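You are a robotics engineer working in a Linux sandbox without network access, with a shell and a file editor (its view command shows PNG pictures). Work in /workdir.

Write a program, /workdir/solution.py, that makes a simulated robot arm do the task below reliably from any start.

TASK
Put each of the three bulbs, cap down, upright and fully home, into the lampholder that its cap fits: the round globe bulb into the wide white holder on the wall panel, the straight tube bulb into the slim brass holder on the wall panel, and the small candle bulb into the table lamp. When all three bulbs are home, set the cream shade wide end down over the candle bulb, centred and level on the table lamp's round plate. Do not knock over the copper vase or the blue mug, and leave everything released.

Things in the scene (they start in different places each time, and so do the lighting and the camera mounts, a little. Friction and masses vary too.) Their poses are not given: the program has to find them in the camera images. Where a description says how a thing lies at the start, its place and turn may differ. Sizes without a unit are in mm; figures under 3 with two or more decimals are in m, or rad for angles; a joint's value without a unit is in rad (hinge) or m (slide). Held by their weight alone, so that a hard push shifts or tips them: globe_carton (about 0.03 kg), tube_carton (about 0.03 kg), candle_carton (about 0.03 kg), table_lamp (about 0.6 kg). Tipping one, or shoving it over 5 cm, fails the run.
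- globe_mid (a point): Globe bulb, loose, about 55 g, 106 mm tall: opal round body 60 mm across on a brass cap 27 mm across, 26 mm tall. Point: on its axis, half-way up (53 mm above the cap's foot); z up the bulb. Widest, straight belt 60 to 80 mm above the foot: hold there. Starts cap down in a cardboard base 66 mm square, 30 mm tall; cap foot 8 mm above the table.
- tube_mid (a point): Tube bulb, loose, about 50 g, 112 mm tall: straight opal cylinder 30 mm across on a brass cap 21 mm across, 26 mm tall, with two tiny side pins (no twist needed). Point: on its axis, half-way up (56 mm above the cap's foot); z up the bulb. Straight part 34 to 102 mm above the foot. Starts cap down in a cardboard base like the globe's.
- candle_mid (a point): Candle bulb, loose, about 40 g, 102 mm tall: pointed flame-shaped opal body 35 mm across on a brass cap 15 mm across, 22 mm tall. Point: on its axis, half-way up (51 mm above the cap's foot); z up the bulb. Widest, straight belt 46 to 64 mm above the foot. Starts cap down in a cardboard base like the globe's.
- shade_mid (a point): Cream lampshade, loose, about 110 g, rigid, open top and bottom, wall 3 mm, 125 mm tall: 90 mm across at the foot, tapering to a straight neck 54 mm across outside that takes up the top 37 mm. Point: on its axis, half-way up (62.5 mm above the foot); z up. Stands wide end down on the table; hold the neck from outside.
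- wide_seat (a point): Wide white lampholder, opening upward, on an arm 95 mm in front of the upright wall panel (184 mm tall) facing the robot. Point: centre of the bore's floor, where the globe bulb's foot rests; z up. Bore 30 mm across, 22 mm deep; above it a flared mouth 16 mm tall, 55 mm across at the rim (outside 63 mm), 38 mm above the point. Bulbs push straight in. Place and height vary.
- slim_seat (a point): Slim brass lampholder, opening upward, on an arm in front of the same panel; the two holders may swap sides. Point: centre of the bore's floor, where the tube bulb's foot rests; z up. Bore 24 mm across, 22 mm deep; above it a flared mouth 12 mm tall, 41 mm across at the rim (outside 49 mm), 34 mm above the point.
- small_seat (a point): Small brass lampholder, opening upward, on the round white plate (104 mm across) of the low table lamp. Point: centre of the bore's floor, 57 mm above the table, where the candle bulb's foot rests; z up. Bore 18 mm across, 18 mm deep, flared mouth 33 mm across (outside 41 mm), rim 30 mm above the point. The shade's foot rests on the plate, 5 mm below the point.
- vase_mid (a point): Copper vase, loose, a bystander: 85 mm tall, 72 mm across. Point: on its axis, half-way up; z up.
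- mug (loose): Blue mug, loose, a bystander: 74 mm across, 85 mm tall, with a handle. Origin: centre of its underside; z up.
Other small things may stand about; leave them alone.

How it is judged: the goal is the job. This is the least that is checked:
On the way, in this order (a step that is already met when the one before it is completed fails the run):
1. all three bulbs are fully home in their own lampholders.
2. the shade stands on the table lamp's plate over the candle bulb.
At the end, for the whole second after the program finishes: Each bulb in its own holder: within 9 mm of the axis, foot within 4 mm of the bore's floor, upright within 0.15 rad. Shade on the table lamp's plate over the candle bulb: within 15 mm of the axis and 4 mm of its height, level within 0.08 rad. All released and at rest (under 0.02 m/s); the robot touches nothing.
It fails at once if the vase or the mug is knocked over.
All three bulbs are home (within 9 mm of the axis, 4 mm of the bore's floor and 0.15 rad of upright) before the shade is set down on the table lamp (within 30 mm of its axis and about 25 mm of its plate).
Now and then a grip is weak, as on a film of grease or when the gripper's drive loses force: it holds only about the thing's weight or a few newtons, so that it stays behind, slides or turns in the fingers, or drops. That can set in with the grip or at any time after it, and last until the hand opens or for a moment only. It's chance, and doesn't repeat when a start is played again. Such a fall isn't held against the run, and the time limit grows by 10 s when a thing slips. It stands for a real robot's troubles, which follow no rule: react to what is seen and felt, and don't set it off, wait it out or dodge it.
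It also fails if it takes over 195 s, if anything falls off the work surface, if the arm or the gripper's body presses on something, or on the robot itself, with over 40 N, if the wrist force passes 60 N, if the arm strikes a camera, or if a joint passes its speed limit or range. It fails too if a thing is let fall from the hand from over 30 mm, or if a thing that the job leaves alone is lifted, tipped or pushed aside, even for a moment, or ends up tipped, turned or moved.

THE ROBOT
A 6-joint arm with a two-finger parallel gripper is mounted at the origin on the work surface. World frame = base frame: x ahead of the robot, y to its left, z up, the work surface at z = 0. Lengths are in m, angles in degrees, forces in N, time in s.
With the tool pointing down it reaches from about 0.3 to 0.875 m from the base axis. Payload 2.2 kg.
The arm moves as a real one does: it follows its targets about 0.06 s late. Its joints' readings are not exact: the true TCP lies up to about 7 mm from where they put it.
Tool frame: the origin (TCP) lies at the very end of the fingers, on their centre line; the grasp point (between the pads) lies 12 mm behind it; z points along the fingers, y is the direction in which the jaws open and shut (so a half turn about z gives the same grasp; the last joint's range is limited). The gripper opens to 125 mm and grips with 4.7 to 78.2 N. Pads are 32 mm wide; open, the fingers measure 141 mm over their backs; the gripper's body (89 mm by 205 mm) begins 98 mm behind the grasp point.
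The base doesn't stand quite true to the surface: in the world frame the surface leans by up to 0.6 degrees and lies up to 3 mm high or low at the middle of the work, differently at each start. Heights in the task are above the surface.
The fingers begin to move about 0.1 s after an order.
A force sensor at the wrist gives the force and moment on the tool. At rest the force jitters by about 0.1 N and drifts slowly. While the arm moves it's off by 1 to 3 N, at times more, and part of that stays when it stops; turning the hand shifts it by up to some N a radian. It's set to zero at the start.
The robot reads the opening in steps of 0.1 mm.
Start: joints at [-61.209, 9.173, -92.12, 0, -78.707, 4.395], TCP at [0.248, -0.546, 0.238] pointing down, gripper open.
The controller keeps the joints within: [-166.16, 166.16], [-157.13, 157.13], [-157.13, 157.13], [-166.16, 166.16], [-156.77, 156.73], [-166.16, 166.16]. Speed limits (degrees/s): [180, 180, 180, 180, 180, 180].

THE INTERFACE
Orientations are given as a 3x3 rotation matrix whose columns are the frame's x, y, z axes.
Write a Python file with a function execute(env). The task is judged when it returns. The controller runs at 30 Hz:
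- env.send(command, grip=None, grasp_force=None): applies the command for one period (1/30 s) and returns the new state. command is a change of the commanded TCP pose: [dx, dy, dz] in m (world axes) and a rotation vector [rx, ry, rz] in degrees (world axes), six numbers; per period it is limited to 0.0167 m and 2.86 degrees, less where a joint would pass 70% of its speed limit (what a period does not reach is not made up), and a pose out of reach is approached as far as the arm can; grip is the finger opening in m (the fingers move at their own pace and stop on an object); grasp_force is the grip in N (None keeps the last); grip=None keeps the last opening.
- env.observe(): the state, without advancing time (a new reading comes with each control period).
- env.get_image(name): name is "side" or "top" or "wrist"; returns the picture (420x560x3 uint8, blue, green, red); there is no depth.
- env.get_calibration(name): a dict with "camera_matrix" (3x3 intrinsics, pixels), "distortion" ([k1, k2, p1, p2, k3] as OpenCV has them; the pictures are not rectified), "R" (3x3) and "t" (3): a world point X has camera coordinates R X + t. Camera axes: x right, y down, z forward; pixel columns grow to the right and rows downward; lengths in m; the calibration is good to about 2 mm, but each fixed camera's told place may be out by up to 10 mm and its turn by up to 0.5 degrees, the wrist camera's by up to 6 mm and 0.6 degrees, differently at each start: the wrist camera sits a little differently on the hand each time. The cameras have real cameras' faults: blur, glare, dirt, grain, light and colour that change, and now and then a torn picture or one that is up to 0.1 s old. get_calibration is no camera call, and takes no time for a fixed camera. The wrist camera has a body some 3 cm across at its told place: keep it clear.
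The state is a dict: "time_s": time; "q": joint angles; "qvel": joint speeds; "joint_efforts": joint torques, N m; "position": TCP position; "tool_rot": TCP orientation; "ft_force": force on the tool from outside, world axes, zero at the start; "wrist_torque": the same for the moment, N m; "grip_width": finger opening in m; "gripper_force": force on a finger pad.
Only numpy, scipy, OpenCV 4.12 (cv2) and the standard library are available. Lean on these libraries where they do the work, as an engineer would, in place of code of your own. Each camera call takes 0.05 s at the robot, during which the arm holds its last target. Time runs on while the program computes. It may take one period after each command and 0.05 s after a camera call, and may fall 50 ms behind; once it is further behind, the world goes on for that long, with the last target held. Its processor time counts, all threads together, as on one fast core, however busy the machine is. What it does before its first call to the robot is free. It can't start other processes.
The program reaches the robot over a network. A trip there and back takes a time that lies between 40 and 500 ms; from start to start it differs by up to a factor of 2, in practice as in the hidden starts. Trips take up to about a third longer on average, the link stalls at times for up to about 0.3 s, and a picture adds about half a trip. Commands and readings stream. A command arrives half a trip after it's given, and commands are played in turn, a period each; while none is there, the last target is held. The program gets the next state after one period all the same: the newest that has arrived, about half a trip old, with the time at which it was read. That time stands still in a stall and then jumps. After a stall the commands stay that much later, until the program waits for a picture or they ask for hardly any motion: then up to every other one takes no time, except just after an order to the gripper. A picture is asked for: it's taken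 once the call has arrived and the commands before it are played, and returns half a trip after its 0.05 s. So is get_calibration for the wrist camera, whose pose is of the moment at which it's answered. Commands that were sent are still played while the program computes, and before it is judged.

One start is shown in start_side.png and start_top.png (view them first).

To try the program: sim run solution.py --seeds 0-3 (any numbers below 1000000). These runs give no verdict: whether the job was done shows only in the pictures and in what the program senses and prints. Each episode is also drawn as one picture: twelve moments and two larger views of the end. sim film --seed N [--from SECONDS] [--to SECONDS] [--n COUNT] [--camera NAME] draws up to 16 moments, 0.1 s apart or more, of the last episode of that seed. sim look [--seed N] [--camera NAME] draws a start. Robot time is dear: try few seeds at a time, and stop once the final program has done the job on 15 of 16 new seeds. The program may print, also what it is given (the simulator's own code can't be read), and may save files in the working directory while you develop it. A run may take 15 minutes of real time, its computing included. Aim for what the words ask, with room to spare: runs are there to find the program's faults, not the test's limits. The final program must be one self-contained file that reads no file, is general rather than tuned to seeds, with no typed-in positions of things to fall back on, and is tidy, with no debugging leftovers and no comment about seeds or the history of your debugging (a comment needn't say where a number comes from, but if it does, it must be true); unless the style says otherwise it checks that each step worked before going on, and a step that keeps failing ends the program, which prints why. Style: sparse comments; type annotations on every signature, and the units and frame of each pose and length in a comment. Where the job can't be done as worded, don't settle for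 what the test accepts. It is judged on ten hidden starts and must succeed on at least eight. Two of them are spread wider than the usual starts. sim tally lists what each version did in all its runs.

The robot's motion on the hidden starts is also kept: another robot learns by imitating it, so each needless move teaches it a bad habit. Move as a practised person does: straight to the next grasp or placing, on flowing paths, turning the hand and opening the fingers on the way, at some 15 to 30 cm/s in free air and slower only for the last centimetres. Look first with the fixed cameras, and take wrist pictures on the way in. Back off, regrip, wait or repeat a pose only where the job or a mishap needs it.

View /workdir/start_side.png

View /workdir/start_top.png

```bash
cd /workdir; ls -la; sim --help; sim run --help; sim look --help; sim film --help; nproc; python3 -V; python3 -c "import scipy,numpy,cv2;print(scipy.__version__,numpy.__version__,cv2.__version__)"; pip list 2>/dev/null
```

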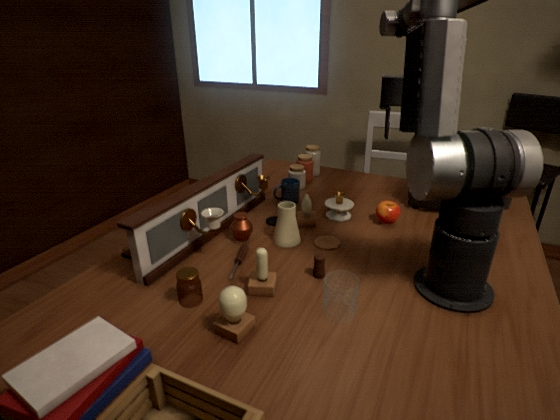

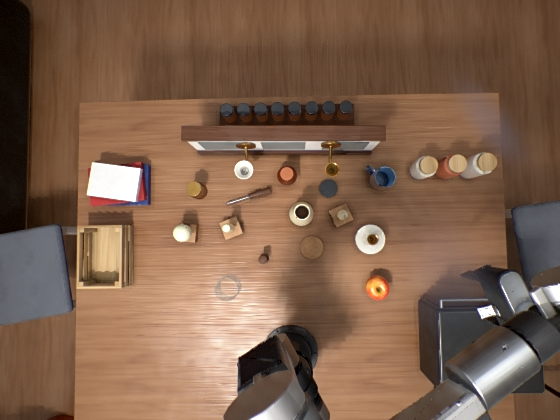

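```text
total 648
drwxr-xr-x  3 agent agent   4096 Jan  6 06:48 .
drwxr-xr-x 23 root  root    4096 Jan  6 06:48 ..
drwxr-xr-x  2 agent agent   4096 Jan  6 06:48 pics
-rw-r--r--  1 agent agent 341770 Jan  1  1970 start_side.png
-rw-r--r--  1 agent agent 303529 Jan  1  1970 start_top.png
usage: sim [-h] {run,look,film,tally} ...

positional arguments:
  {run,look,film,tally}

options:
  -h, --help            show this help message and exit
usage: sim run [-h] [--seeds SEEDS] [--film] program

positional arguments:
  program

options:
  -h, --help     show this help message and exit
  --seeds SEEDS
  --film
usage: sim look [-h] [--seed SEED] [--camera CAMERA]

options:
  -h, --help       show this help message and exit
  --seed SEED
  --camera CAMERA
usage: sim film [-h] [--seed SEED] [--from START] [--to STOP] [--n N]
                [--camera CAMERA]

options:
  -h, --help       show this help message and exit
  --seed SEED
  --from START
  --to STOP
  --n N
  --camera CAMERA
4
Python 3.13.15
1.16.1 2.3.5 4.12.0
```

```bash
cd /workdir; for s in 1 2 3; do sim look --seed $s; done; sim look --seed 1 --camera wrist; ls -la pics; sim tally
```

```text
picture: /workdir/pics/look_1.png
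picture: /workdir/pics/look_2.png
picture: /workdir/pics/look_3.png
picture: /workdir/pics/look_4.png
total 1324
drwxr-xr-x 2 agent agent   4096 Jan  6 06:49 .
drwxr-xr-x 3 agent agent   4096 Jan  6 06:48 ..
-rw-r--r-- 1 agent agent 294079 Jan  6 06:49 look_1.png
-rw-r--r-- 1 agent agent 299819 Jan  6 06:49 look_2.png
-rw-r--r-- 1 agent agent 363583 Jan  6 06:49 look_3.png
-rw-r--r-- 1 agent agent 383147 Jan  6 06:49 look_4.png
no runs yet
```

View /workdir/pics/look_1.png

View /workdir/pics/look_2.png

View /workdir/pics/look_3.png

View /workdir/pics/look_4.png

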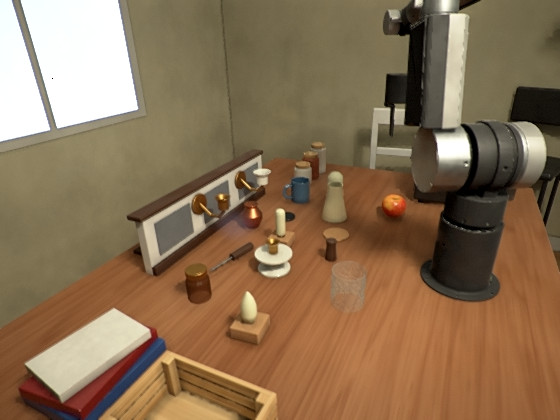

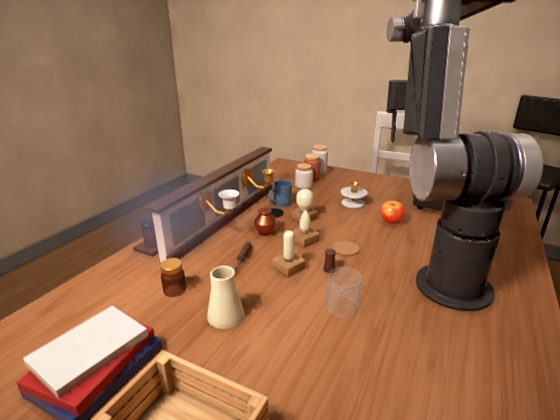

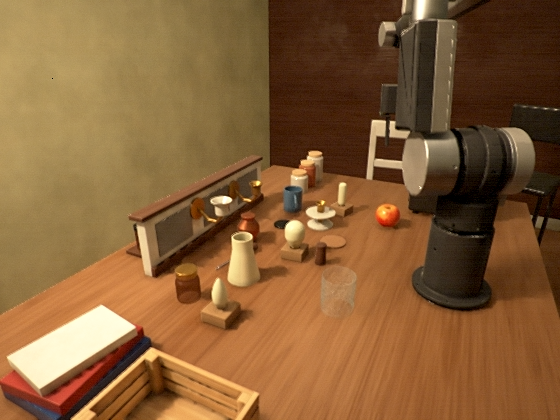

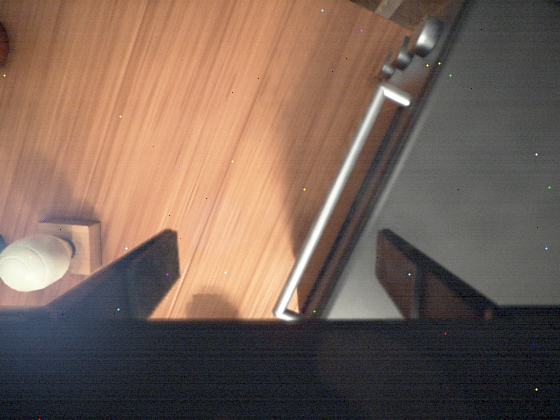

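```bash
cd /workdir; mkdir -p data; cat > probe.py <<'E'
import numpy as np, cv2, pickle, time, os, glob
def execute(env):
    n=len(glob.glob('data/p_*.pkl'))
    d={}
    s=env.observe(); d['s']=s
    for c in ['top','side','wrist']:
        d[c]=env.get_image(c); d[c+'_cal']=env.get_calibration(c)
        print(c, env.observe()['time_s'])
    pickle.dump(d,open('data/p_%d.pkl'%n,'wb'))
    if n==0:
        np.set_printoptions(precision=4,suppress=True)
        print(s)
        for c in ['top','side','wrist']: print(d[c+'_cal'])
E
time sim run probe.py --seeds 0-3; ls data pics
```

```text
seed 0: ran (3.6 s)
  peaks (forces smoothed over 0.04 s; joint_speed as a share of its limit): {'wrist_N': 0.15, 'joint_speed': 0.0}
  printed:
    top 0.425
    side 1.05
    wrist 2.075
    {'time_s': 0.0, 'q': array([-61.204 ,   9.5361, -92.1248,   0.1431, -78.7303,   4.3944]), 'qvel': array([ 0.1099, -0.0352, -0.1056, -0.0151, -0.0419, -0.0149]), 'joint_efforts': array([ -0.138 , -39.5561,  34.0448,  -1.8794,   0.0448,   0.0024]), 'position': array([ 0.2483, -0.5452,  0.2345]), 'tool_rot': array([[ 0.4127, -0.9109, -0.0011],
           [-0.9109, -0.4127,  0.0072],
           [-0.007 , -0.0019, -1.    ]]), 'ft_force': array([0., 0., 0.]), 'wrist_torque': array([-0.0001, -0.0011,  0.0007]), 'gripper_force': 0.0, 'grip_width': 0.12500799999999998}
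    {'camera_matrix': array([[342.6937,   0.    , 286.1237],
           [  0.    , 342.265 , 211.5388],
           [  0.    ,   0.    ,   1.    ]]), 'distortion': array([-0.0529,  0.0621,  0.0002,  0.0004, -0.021 ]), 'R': array([[-0.0102, -0.9999, -0.0037],
           [-0.9978,  0.0104, -0.0656],
           [ 0.0656,  0.003 , -0.9978]]), 't': array([-0.0212,  0.5153,  1.2139])}
    {'camera_matrix': array([[377.475 ,   0.    , 287.9408],
           [  0.    , 377.0667, 210.025 ],
           [  0.    ,   0.    ,   1.    ]]), 'distortion': array([-0.0546,  0.0641,  0.0003, -0.    , -0.0207]), 'R': array([[-0.897 , -0.4417,  0.0165],
           [-0.2006,  0.3735, -0.9057],
           [ 0.3939, -0.8157, -0.4236]]), 't': array([0.4436, 0.1982, 0.9756])}
    {'camera_matrix': array([[338.4325,   0.    , 282.9213],
           [  0.    , 338.0125, 212.8688],
           [  0.    ,   0.    ,   1.    ]]), 'distortion': array([-0.0549,  0.065 ,  0.0004,  0.0004, -0.0209]), 'R': array([[-0.9115, -0.4114, -0.0017],
           [-0.4021,  0.8902,  0.2142],
           [-0.0866,  0.196 , -0.9768]]), 't': array([0.0033, 0.557 , 0.5721])}
seed 1: ran (2.8 s)
  peaks (forces smoothed over 0.04 s; joint_speed as a share of its limit): {'wrist_N': 0.14, 'joint_speed': 0.0}
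  printed:
    top 0.2917
    side 0.6833
    wrist 1.375
    {'time_s': 0.0, 'q': array([-61.2105,   9.5367, -92.1249,   0.1372, -78.73  ,   4.3945]), 'qvel': array([ 0.0201,  0.0118, -0.0492,  0.0408,  0.1183,  0.0622]), 'joint_efforts': array([  0.2759, -39.6265,  34.031 ,  -1.8074,   0.0471,   0.0057]), 'position': array([ 0.2482, -0.5452,  0.2345]), 'tool_rot': array([[ 0.4126, -0.9109, -0.0012],
           [-0.9109, -0.4126,  0.0071],
           [-0.007 , -0.0018, -1.    ]]), 'ft_force': array([0., 0., 0.]), 'wrist_torque': array([0.013 , 0.0086, 0.0049]), 'gripper_force': 0.0, 'grip_width': 0.12500799999999998}
    {'camera_matrix': array([[342.6937,   0.    , 286.1237],
           [  0.    , 342.265 , 211.5388],
           [  0.    ,   0.    ,   1.    ]]), 'distortion': array([-0.0529,  0.0621,  0.0002,  0.0004, -0.021 ]), 'R': array([[-0.02  , -0.9998, -0.0041],
           [-0.9975,  0.0203, -0.0677],
           [ 0.0678,  0.0028, -0.9977]]), 't': array([0.0032, 0.5067, 1.2293])}
    {'camera_matrix': array([[377.475 ,   0.    , 287.9408],
           [  0.    , 377.0667, 210.025 ],
           [  0.    ,   0.    ,   1.    ]]), 'distortion': array([-0.0546,  0.0641,  0.0003, -0.    , -0.0207]), 'R': array([[-0.907 , -0.4211, -0.0108],
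           [-0.1712,  0.3919, -0.9039],
           [ 0.3849, -0.818 , -0.4275]]), 't': array([0.4527, 0.1817, 0.9973])}
    {'camera_matrix': array([[338.4325,   0.    , 282.9213],
           [  0.    , 338.0125, 212.8688],
           [  0.    ,   0.    ,   1.    ]]), 'distortion': array([-0.0549,  0.065 ,  0.0004,  0.0004, -0.0209]), 'R': array([[-0.9115, -0.4113, -0.0016],
           [-0.402 ,  0.8902,  0.2142],
           [-0.0867,  0.1959, -0.9768]]), 't': array([0.0032, 0.557 , 0.5721])}
seed 2: ran (3.72 s)
  peaks (forces smoothed over 0.04 s; joint_speed as a share of its limit): {'wrist_N': 0.85, 'joint_speed': 0.0}
  printed:
    top 0.45
    side 1.0917
    wrist 2.1833
    {'time_s': 0.0, 'q': array([-61.2008,   9.5231, -92.6924,   0.14  , -78.6936,   4.3946]), 'qvel': array([-0.0822,  0.3319, -0.4984,  0.1467, -0.1255, -0.0766]), 'joint_efforts': array([ -0.2338, -39.3132,  30.075 ,  -1.8659,  -0.0919,  -0.0044]), 'position': array([ 0.2461, -0.541 ,  0.2294]), 'tool_rot': array([[ 0.4127, -0.9109, -0.0055],
           [-0.9107, -0.4127,  0.0151],
           [-0.016 , -0.0012, -0.9999]]), 'ft_force': array([0., 0., 0.]), 'wrist_torque': array([-0.0002,  0.0019,  0.0014]), 'gripper_force': 0.0, 'grip_width': 0.12500799999999998}
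    {'camera_matrix': array([[342.6937,   0.    , 286.1237],
           [  0.    , 342.265 , 211.5388],
           [  0.    ,   0.    ,   1.    ]]), 'distortion': array([-0.0529,  0.0621,  0.0002,  0.0004, -0.021 ]), 'R': array([[ 0.0139, -0.9997,  0.0178],
           [-0.9971, -0.0152, -0.0747],
           [ 0.075 , -0.0167, -0.997 ]]), 't': array([-0.0335,  0.5179,  1.2337])}
    {'camera_matrix': array([[377.475 ,   0.    , 287.9408],
           [  0.    , 377.0667, 210.025 ],
           [  0.    ,   0.    ,   1.    ]]), 'distortion': array([-0.0546,  0.0641,  0.0003, -0.    , -0.0207]), 'R': array([[-0.8974, -0.4412, -0.0038],
           [-0.1895,  0.3932, -0.8997],
           [ 0.3985, -0.8067, -0.4365]]), 't': array([0.46  , 0.1988, 1.0069])}
    {'camera_matrix': array([[338.4325,   0.    , 282.9213],
           [  0.    , 338.0125, 212.8688],
           [  0.    ,   0.    ,   1.    ]]), 'distortion': array([-0.0549,  0.065 ,  0.0004,  0.0004, -0.0209]), 'R': array([[-0.9115, -0.4114, -0.001 ],
           [-0.4012,  0.8883,  0.2236],
           [-0.0911,  0.2042, -0.9747]]), 't': array([0.0027, 0.55  , 0.5709])}
seed 3: ran (2.67 s)
  peaks (forces smoothed over 0.04 s; joint_speed as a share of its limit): {'wrist_N': 0.81, 'joint_speed': 0.0}
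  printed:
    top 0.275
    side 0.675
    wrist 1.2583
    {'time_s': 0.0, 'q': array([-61.1988,   9.5262, -92.691 ,   0.1423, -78.7124,   4.3945]), 'qvel': array([-0.093 ,  0.4338, -0.5703,  0.2094, -0.1399, -0.0729]), 'joint_efforts': array([ -0.3689, -39.6602,  29.9945,  -1.8881,  -0.09  ,  -0.0021]), 'position': array([ 0.246 , -0.5409,  0.2294]), 'tool_rot': array([[ 0.4127, -0.9108, -0.0057],
           [-0.9107, -0.4127,  0.0154],
           [-0.0164, -0.0012, -0.9999]]), 'ft_force': array([0., 0., 0.]), 'wrist_torque': array([-0.0102,  0.0016,  0.0078]), 'gripper_force': 0.0, 'grip_width': 0.12500799999999998}
    {'camera_matrix': array([[342.6937,   0.    , 286.1237],
           [  0.    , 342.265 , 211.5388],
           [  0.    ,   0.    ,   1.    ]]), 'distortion': array([-0.0529,  0.0621,  0.0002,  0.0004, -0.021 ]), 'R': array([[ 0.0236, -0.9997, -0.0095],
           [-0.9984, -0.0231, -0.0514],
           [ 0.0511,  0.0107, -0.9986]]), 't': array([-0.0144,  0.4906,  1.2437])}
    {'camera_matrix': array([[377.475 ,   0.    , 287.9408],
           [  0.    , 377.0667, 210.025 ],
           [  0.    ,   0.    ,   1.    ]]), 'distortion': array([-0.0546,  0.0641,  0.0003, -0.    , -0.0207]), 'R': array([[-0.9026, -0.4305,  0.0007],
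           [-0.1675,  0.3496, -0.9218],
           [ 0.3966, -0.8321, -0.3876]]), 't': array([0.4316, 0.2043, 1.0006])}
    {'camera_matrix': array([[338.4325,   0.    , 282.9213],
           [  0.    , 338.0125, 212.8688],
           [  0.    ,   0.    ,   1.    ]]), 'distortion': array([-0.0549,  0.065 ,  0.0004,  0.0004, -0.0209]), 'R': array([[-0.9115, -0.4114, -0.001 ],
           [-0.4011,  0.8882,  0.224 ],
           [-0.0913,  0.2046, -0.9746]]), 't': array([0.0027, 0.5497, 0.571 ])}
4 run
data:
p_0.pkl

pics:
look_1.png
look_2.png
look_3.png
look_4.png

real	0m18.675s
user	0m0.040s
sys	0m0.020s
```

```bash
cd /workdir; mkdir -p looks; for s in $(seq 0 23); do for c in top side; do p=$(sim look --seed $s --camera $c | awk '{print $2}'); mv $p looks/${c}_$s.png; done; done; python3 -c "
import cv2,numpy as np
ims=[cv2.resize(cv2.imread(f'looks/top_{s}.png')[95:315,150:430],None,fx=2,fy=2,interpolation=cv2.INTER_CUBIC) for s in range(24)]
for k in range(2):
  cv2.imwrite(f'm{k}.png',np.vstack([np.hstack(ims[k*12+i*3:k*12+i*3+3]) for i in range(4)]))
"
```

View /workdir/m0.png

View /workdir/m1.png

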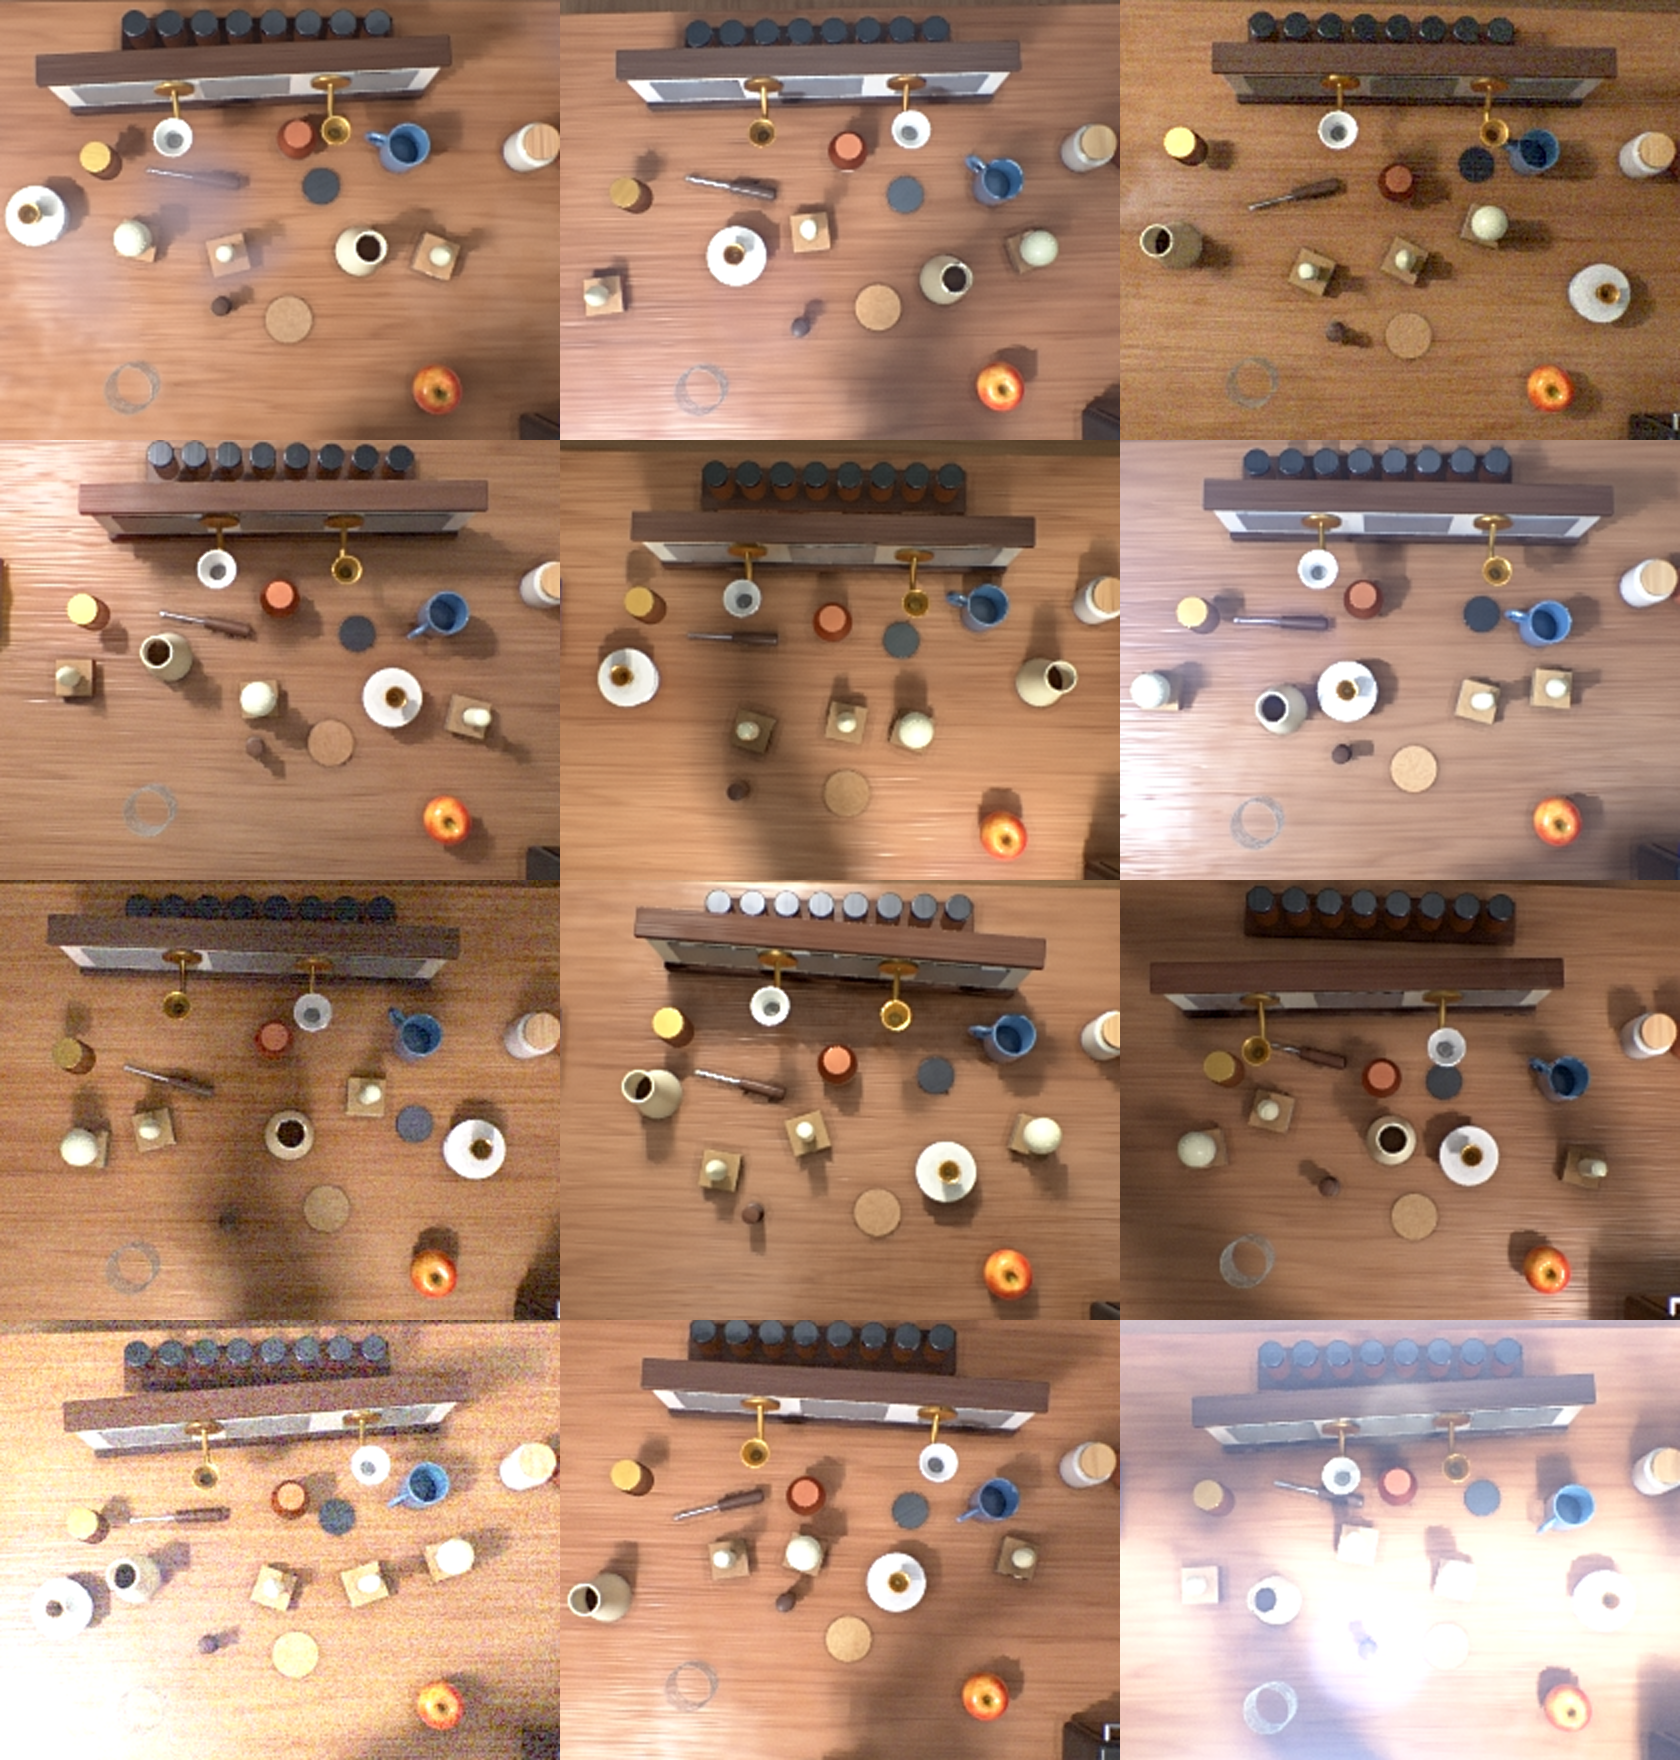

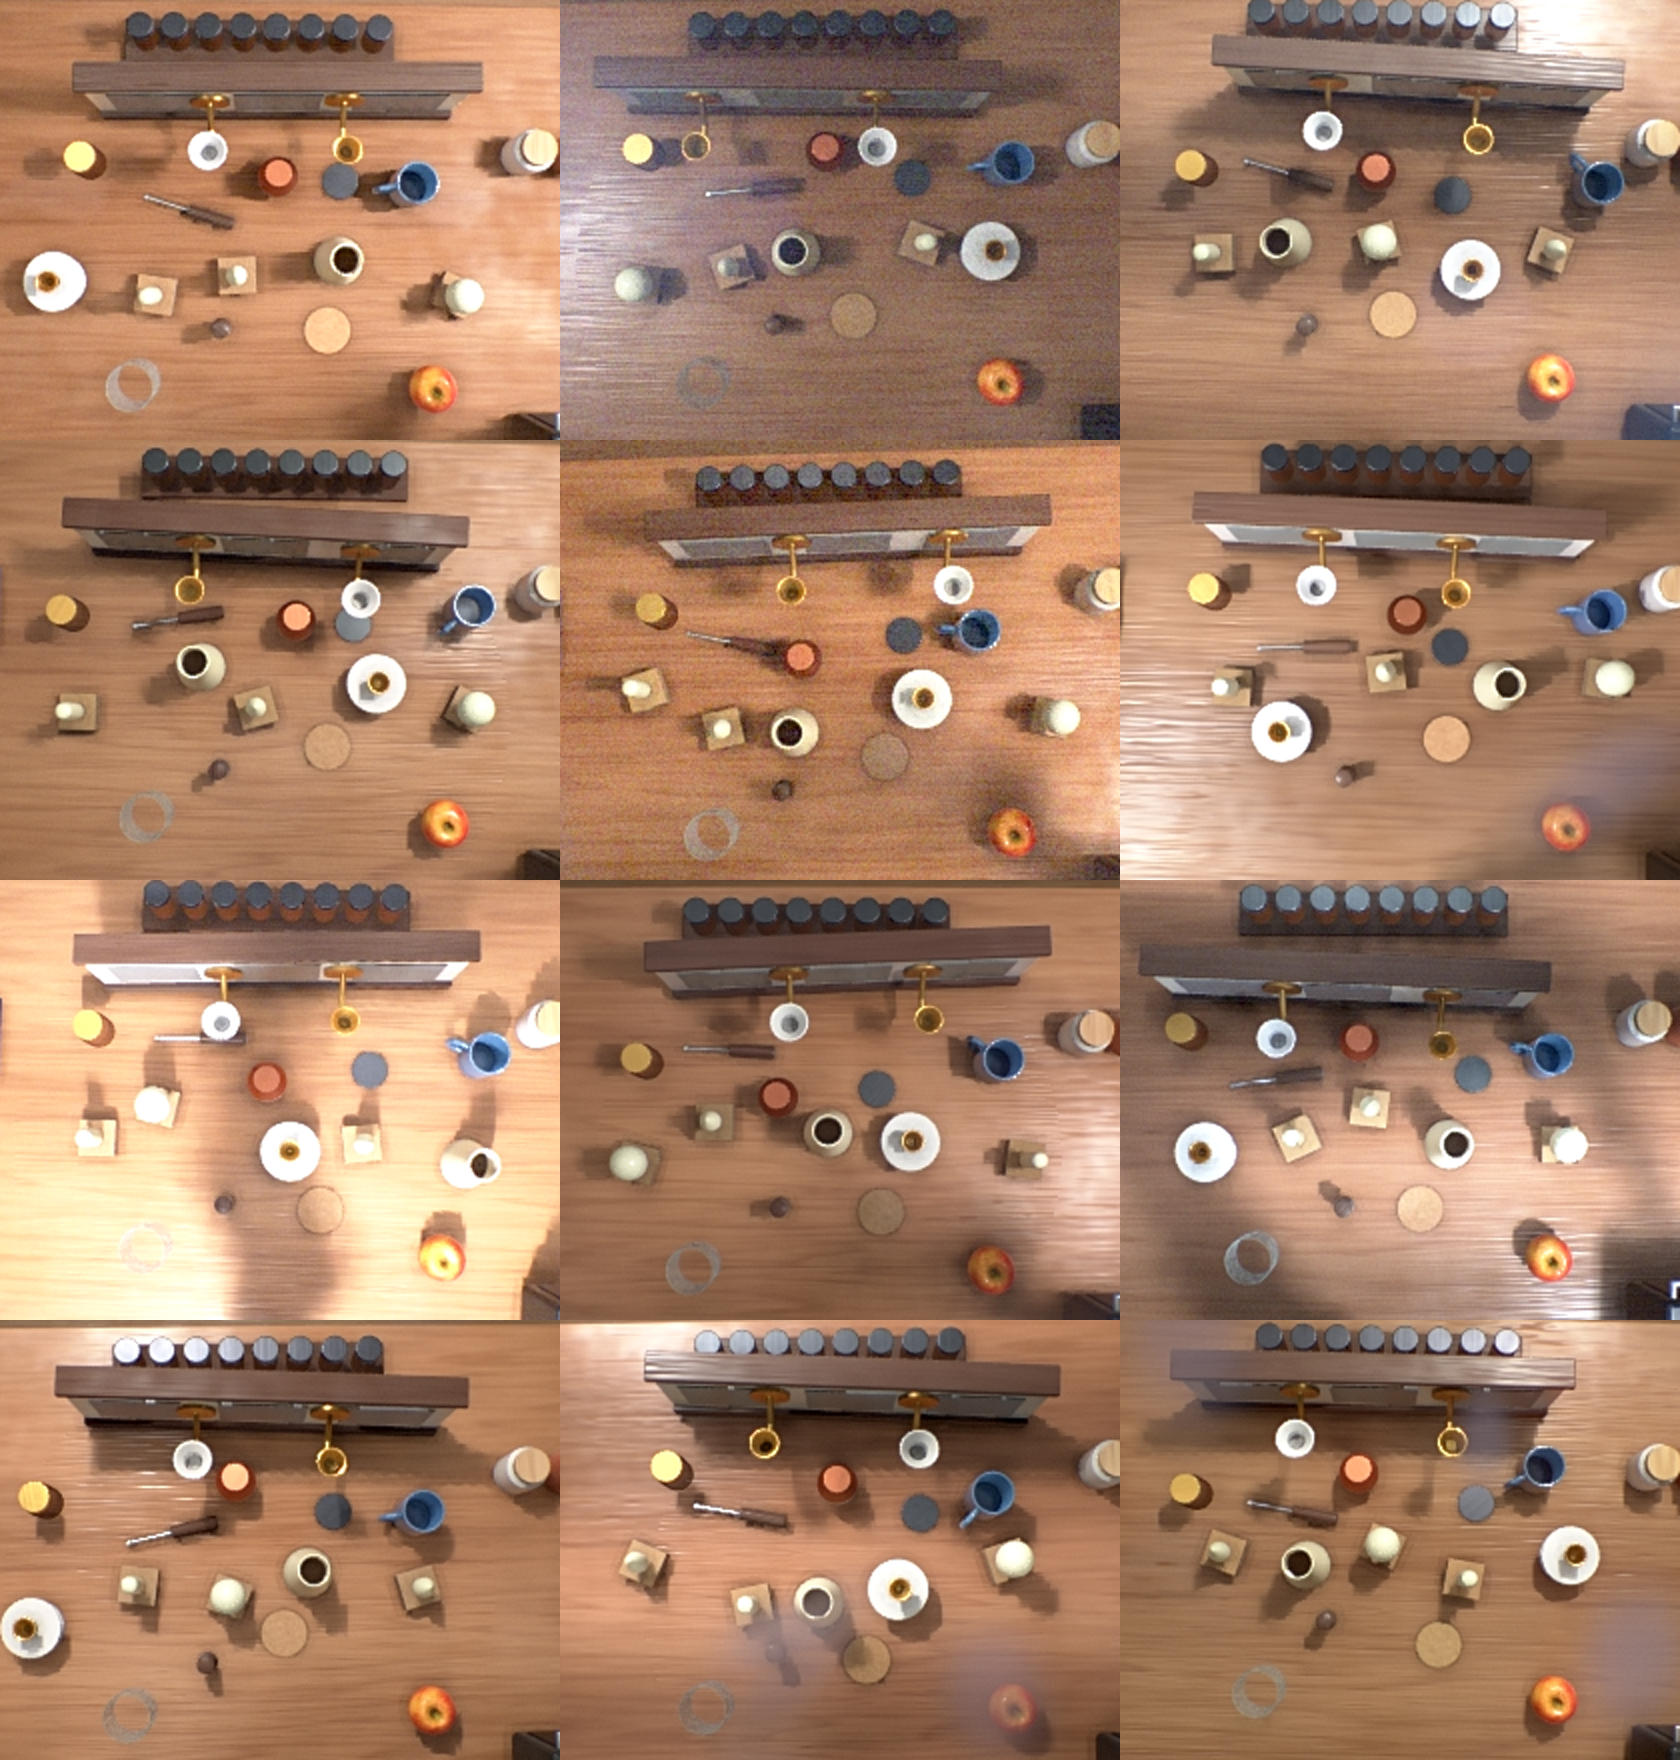

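```bash
cd /workdir; python3 -c "
import cv2,numpy as np
ims=[cv2.resize(cv2.imread(f'looks/side_{s}.png')[135:355,130:410],None,fx=2,fy=2,interpolation=cv2.INTER_CUBIC) for s in range(24)]
for k in range(2):
  cv2.imwrite(f'm{k}.png',np.vstack([np.hstack(ims[k*12+i*3:k*12+i*3+3]) for i in range(4)]))
"
```

View /workdir/m0.png

View /workdir/m1.png

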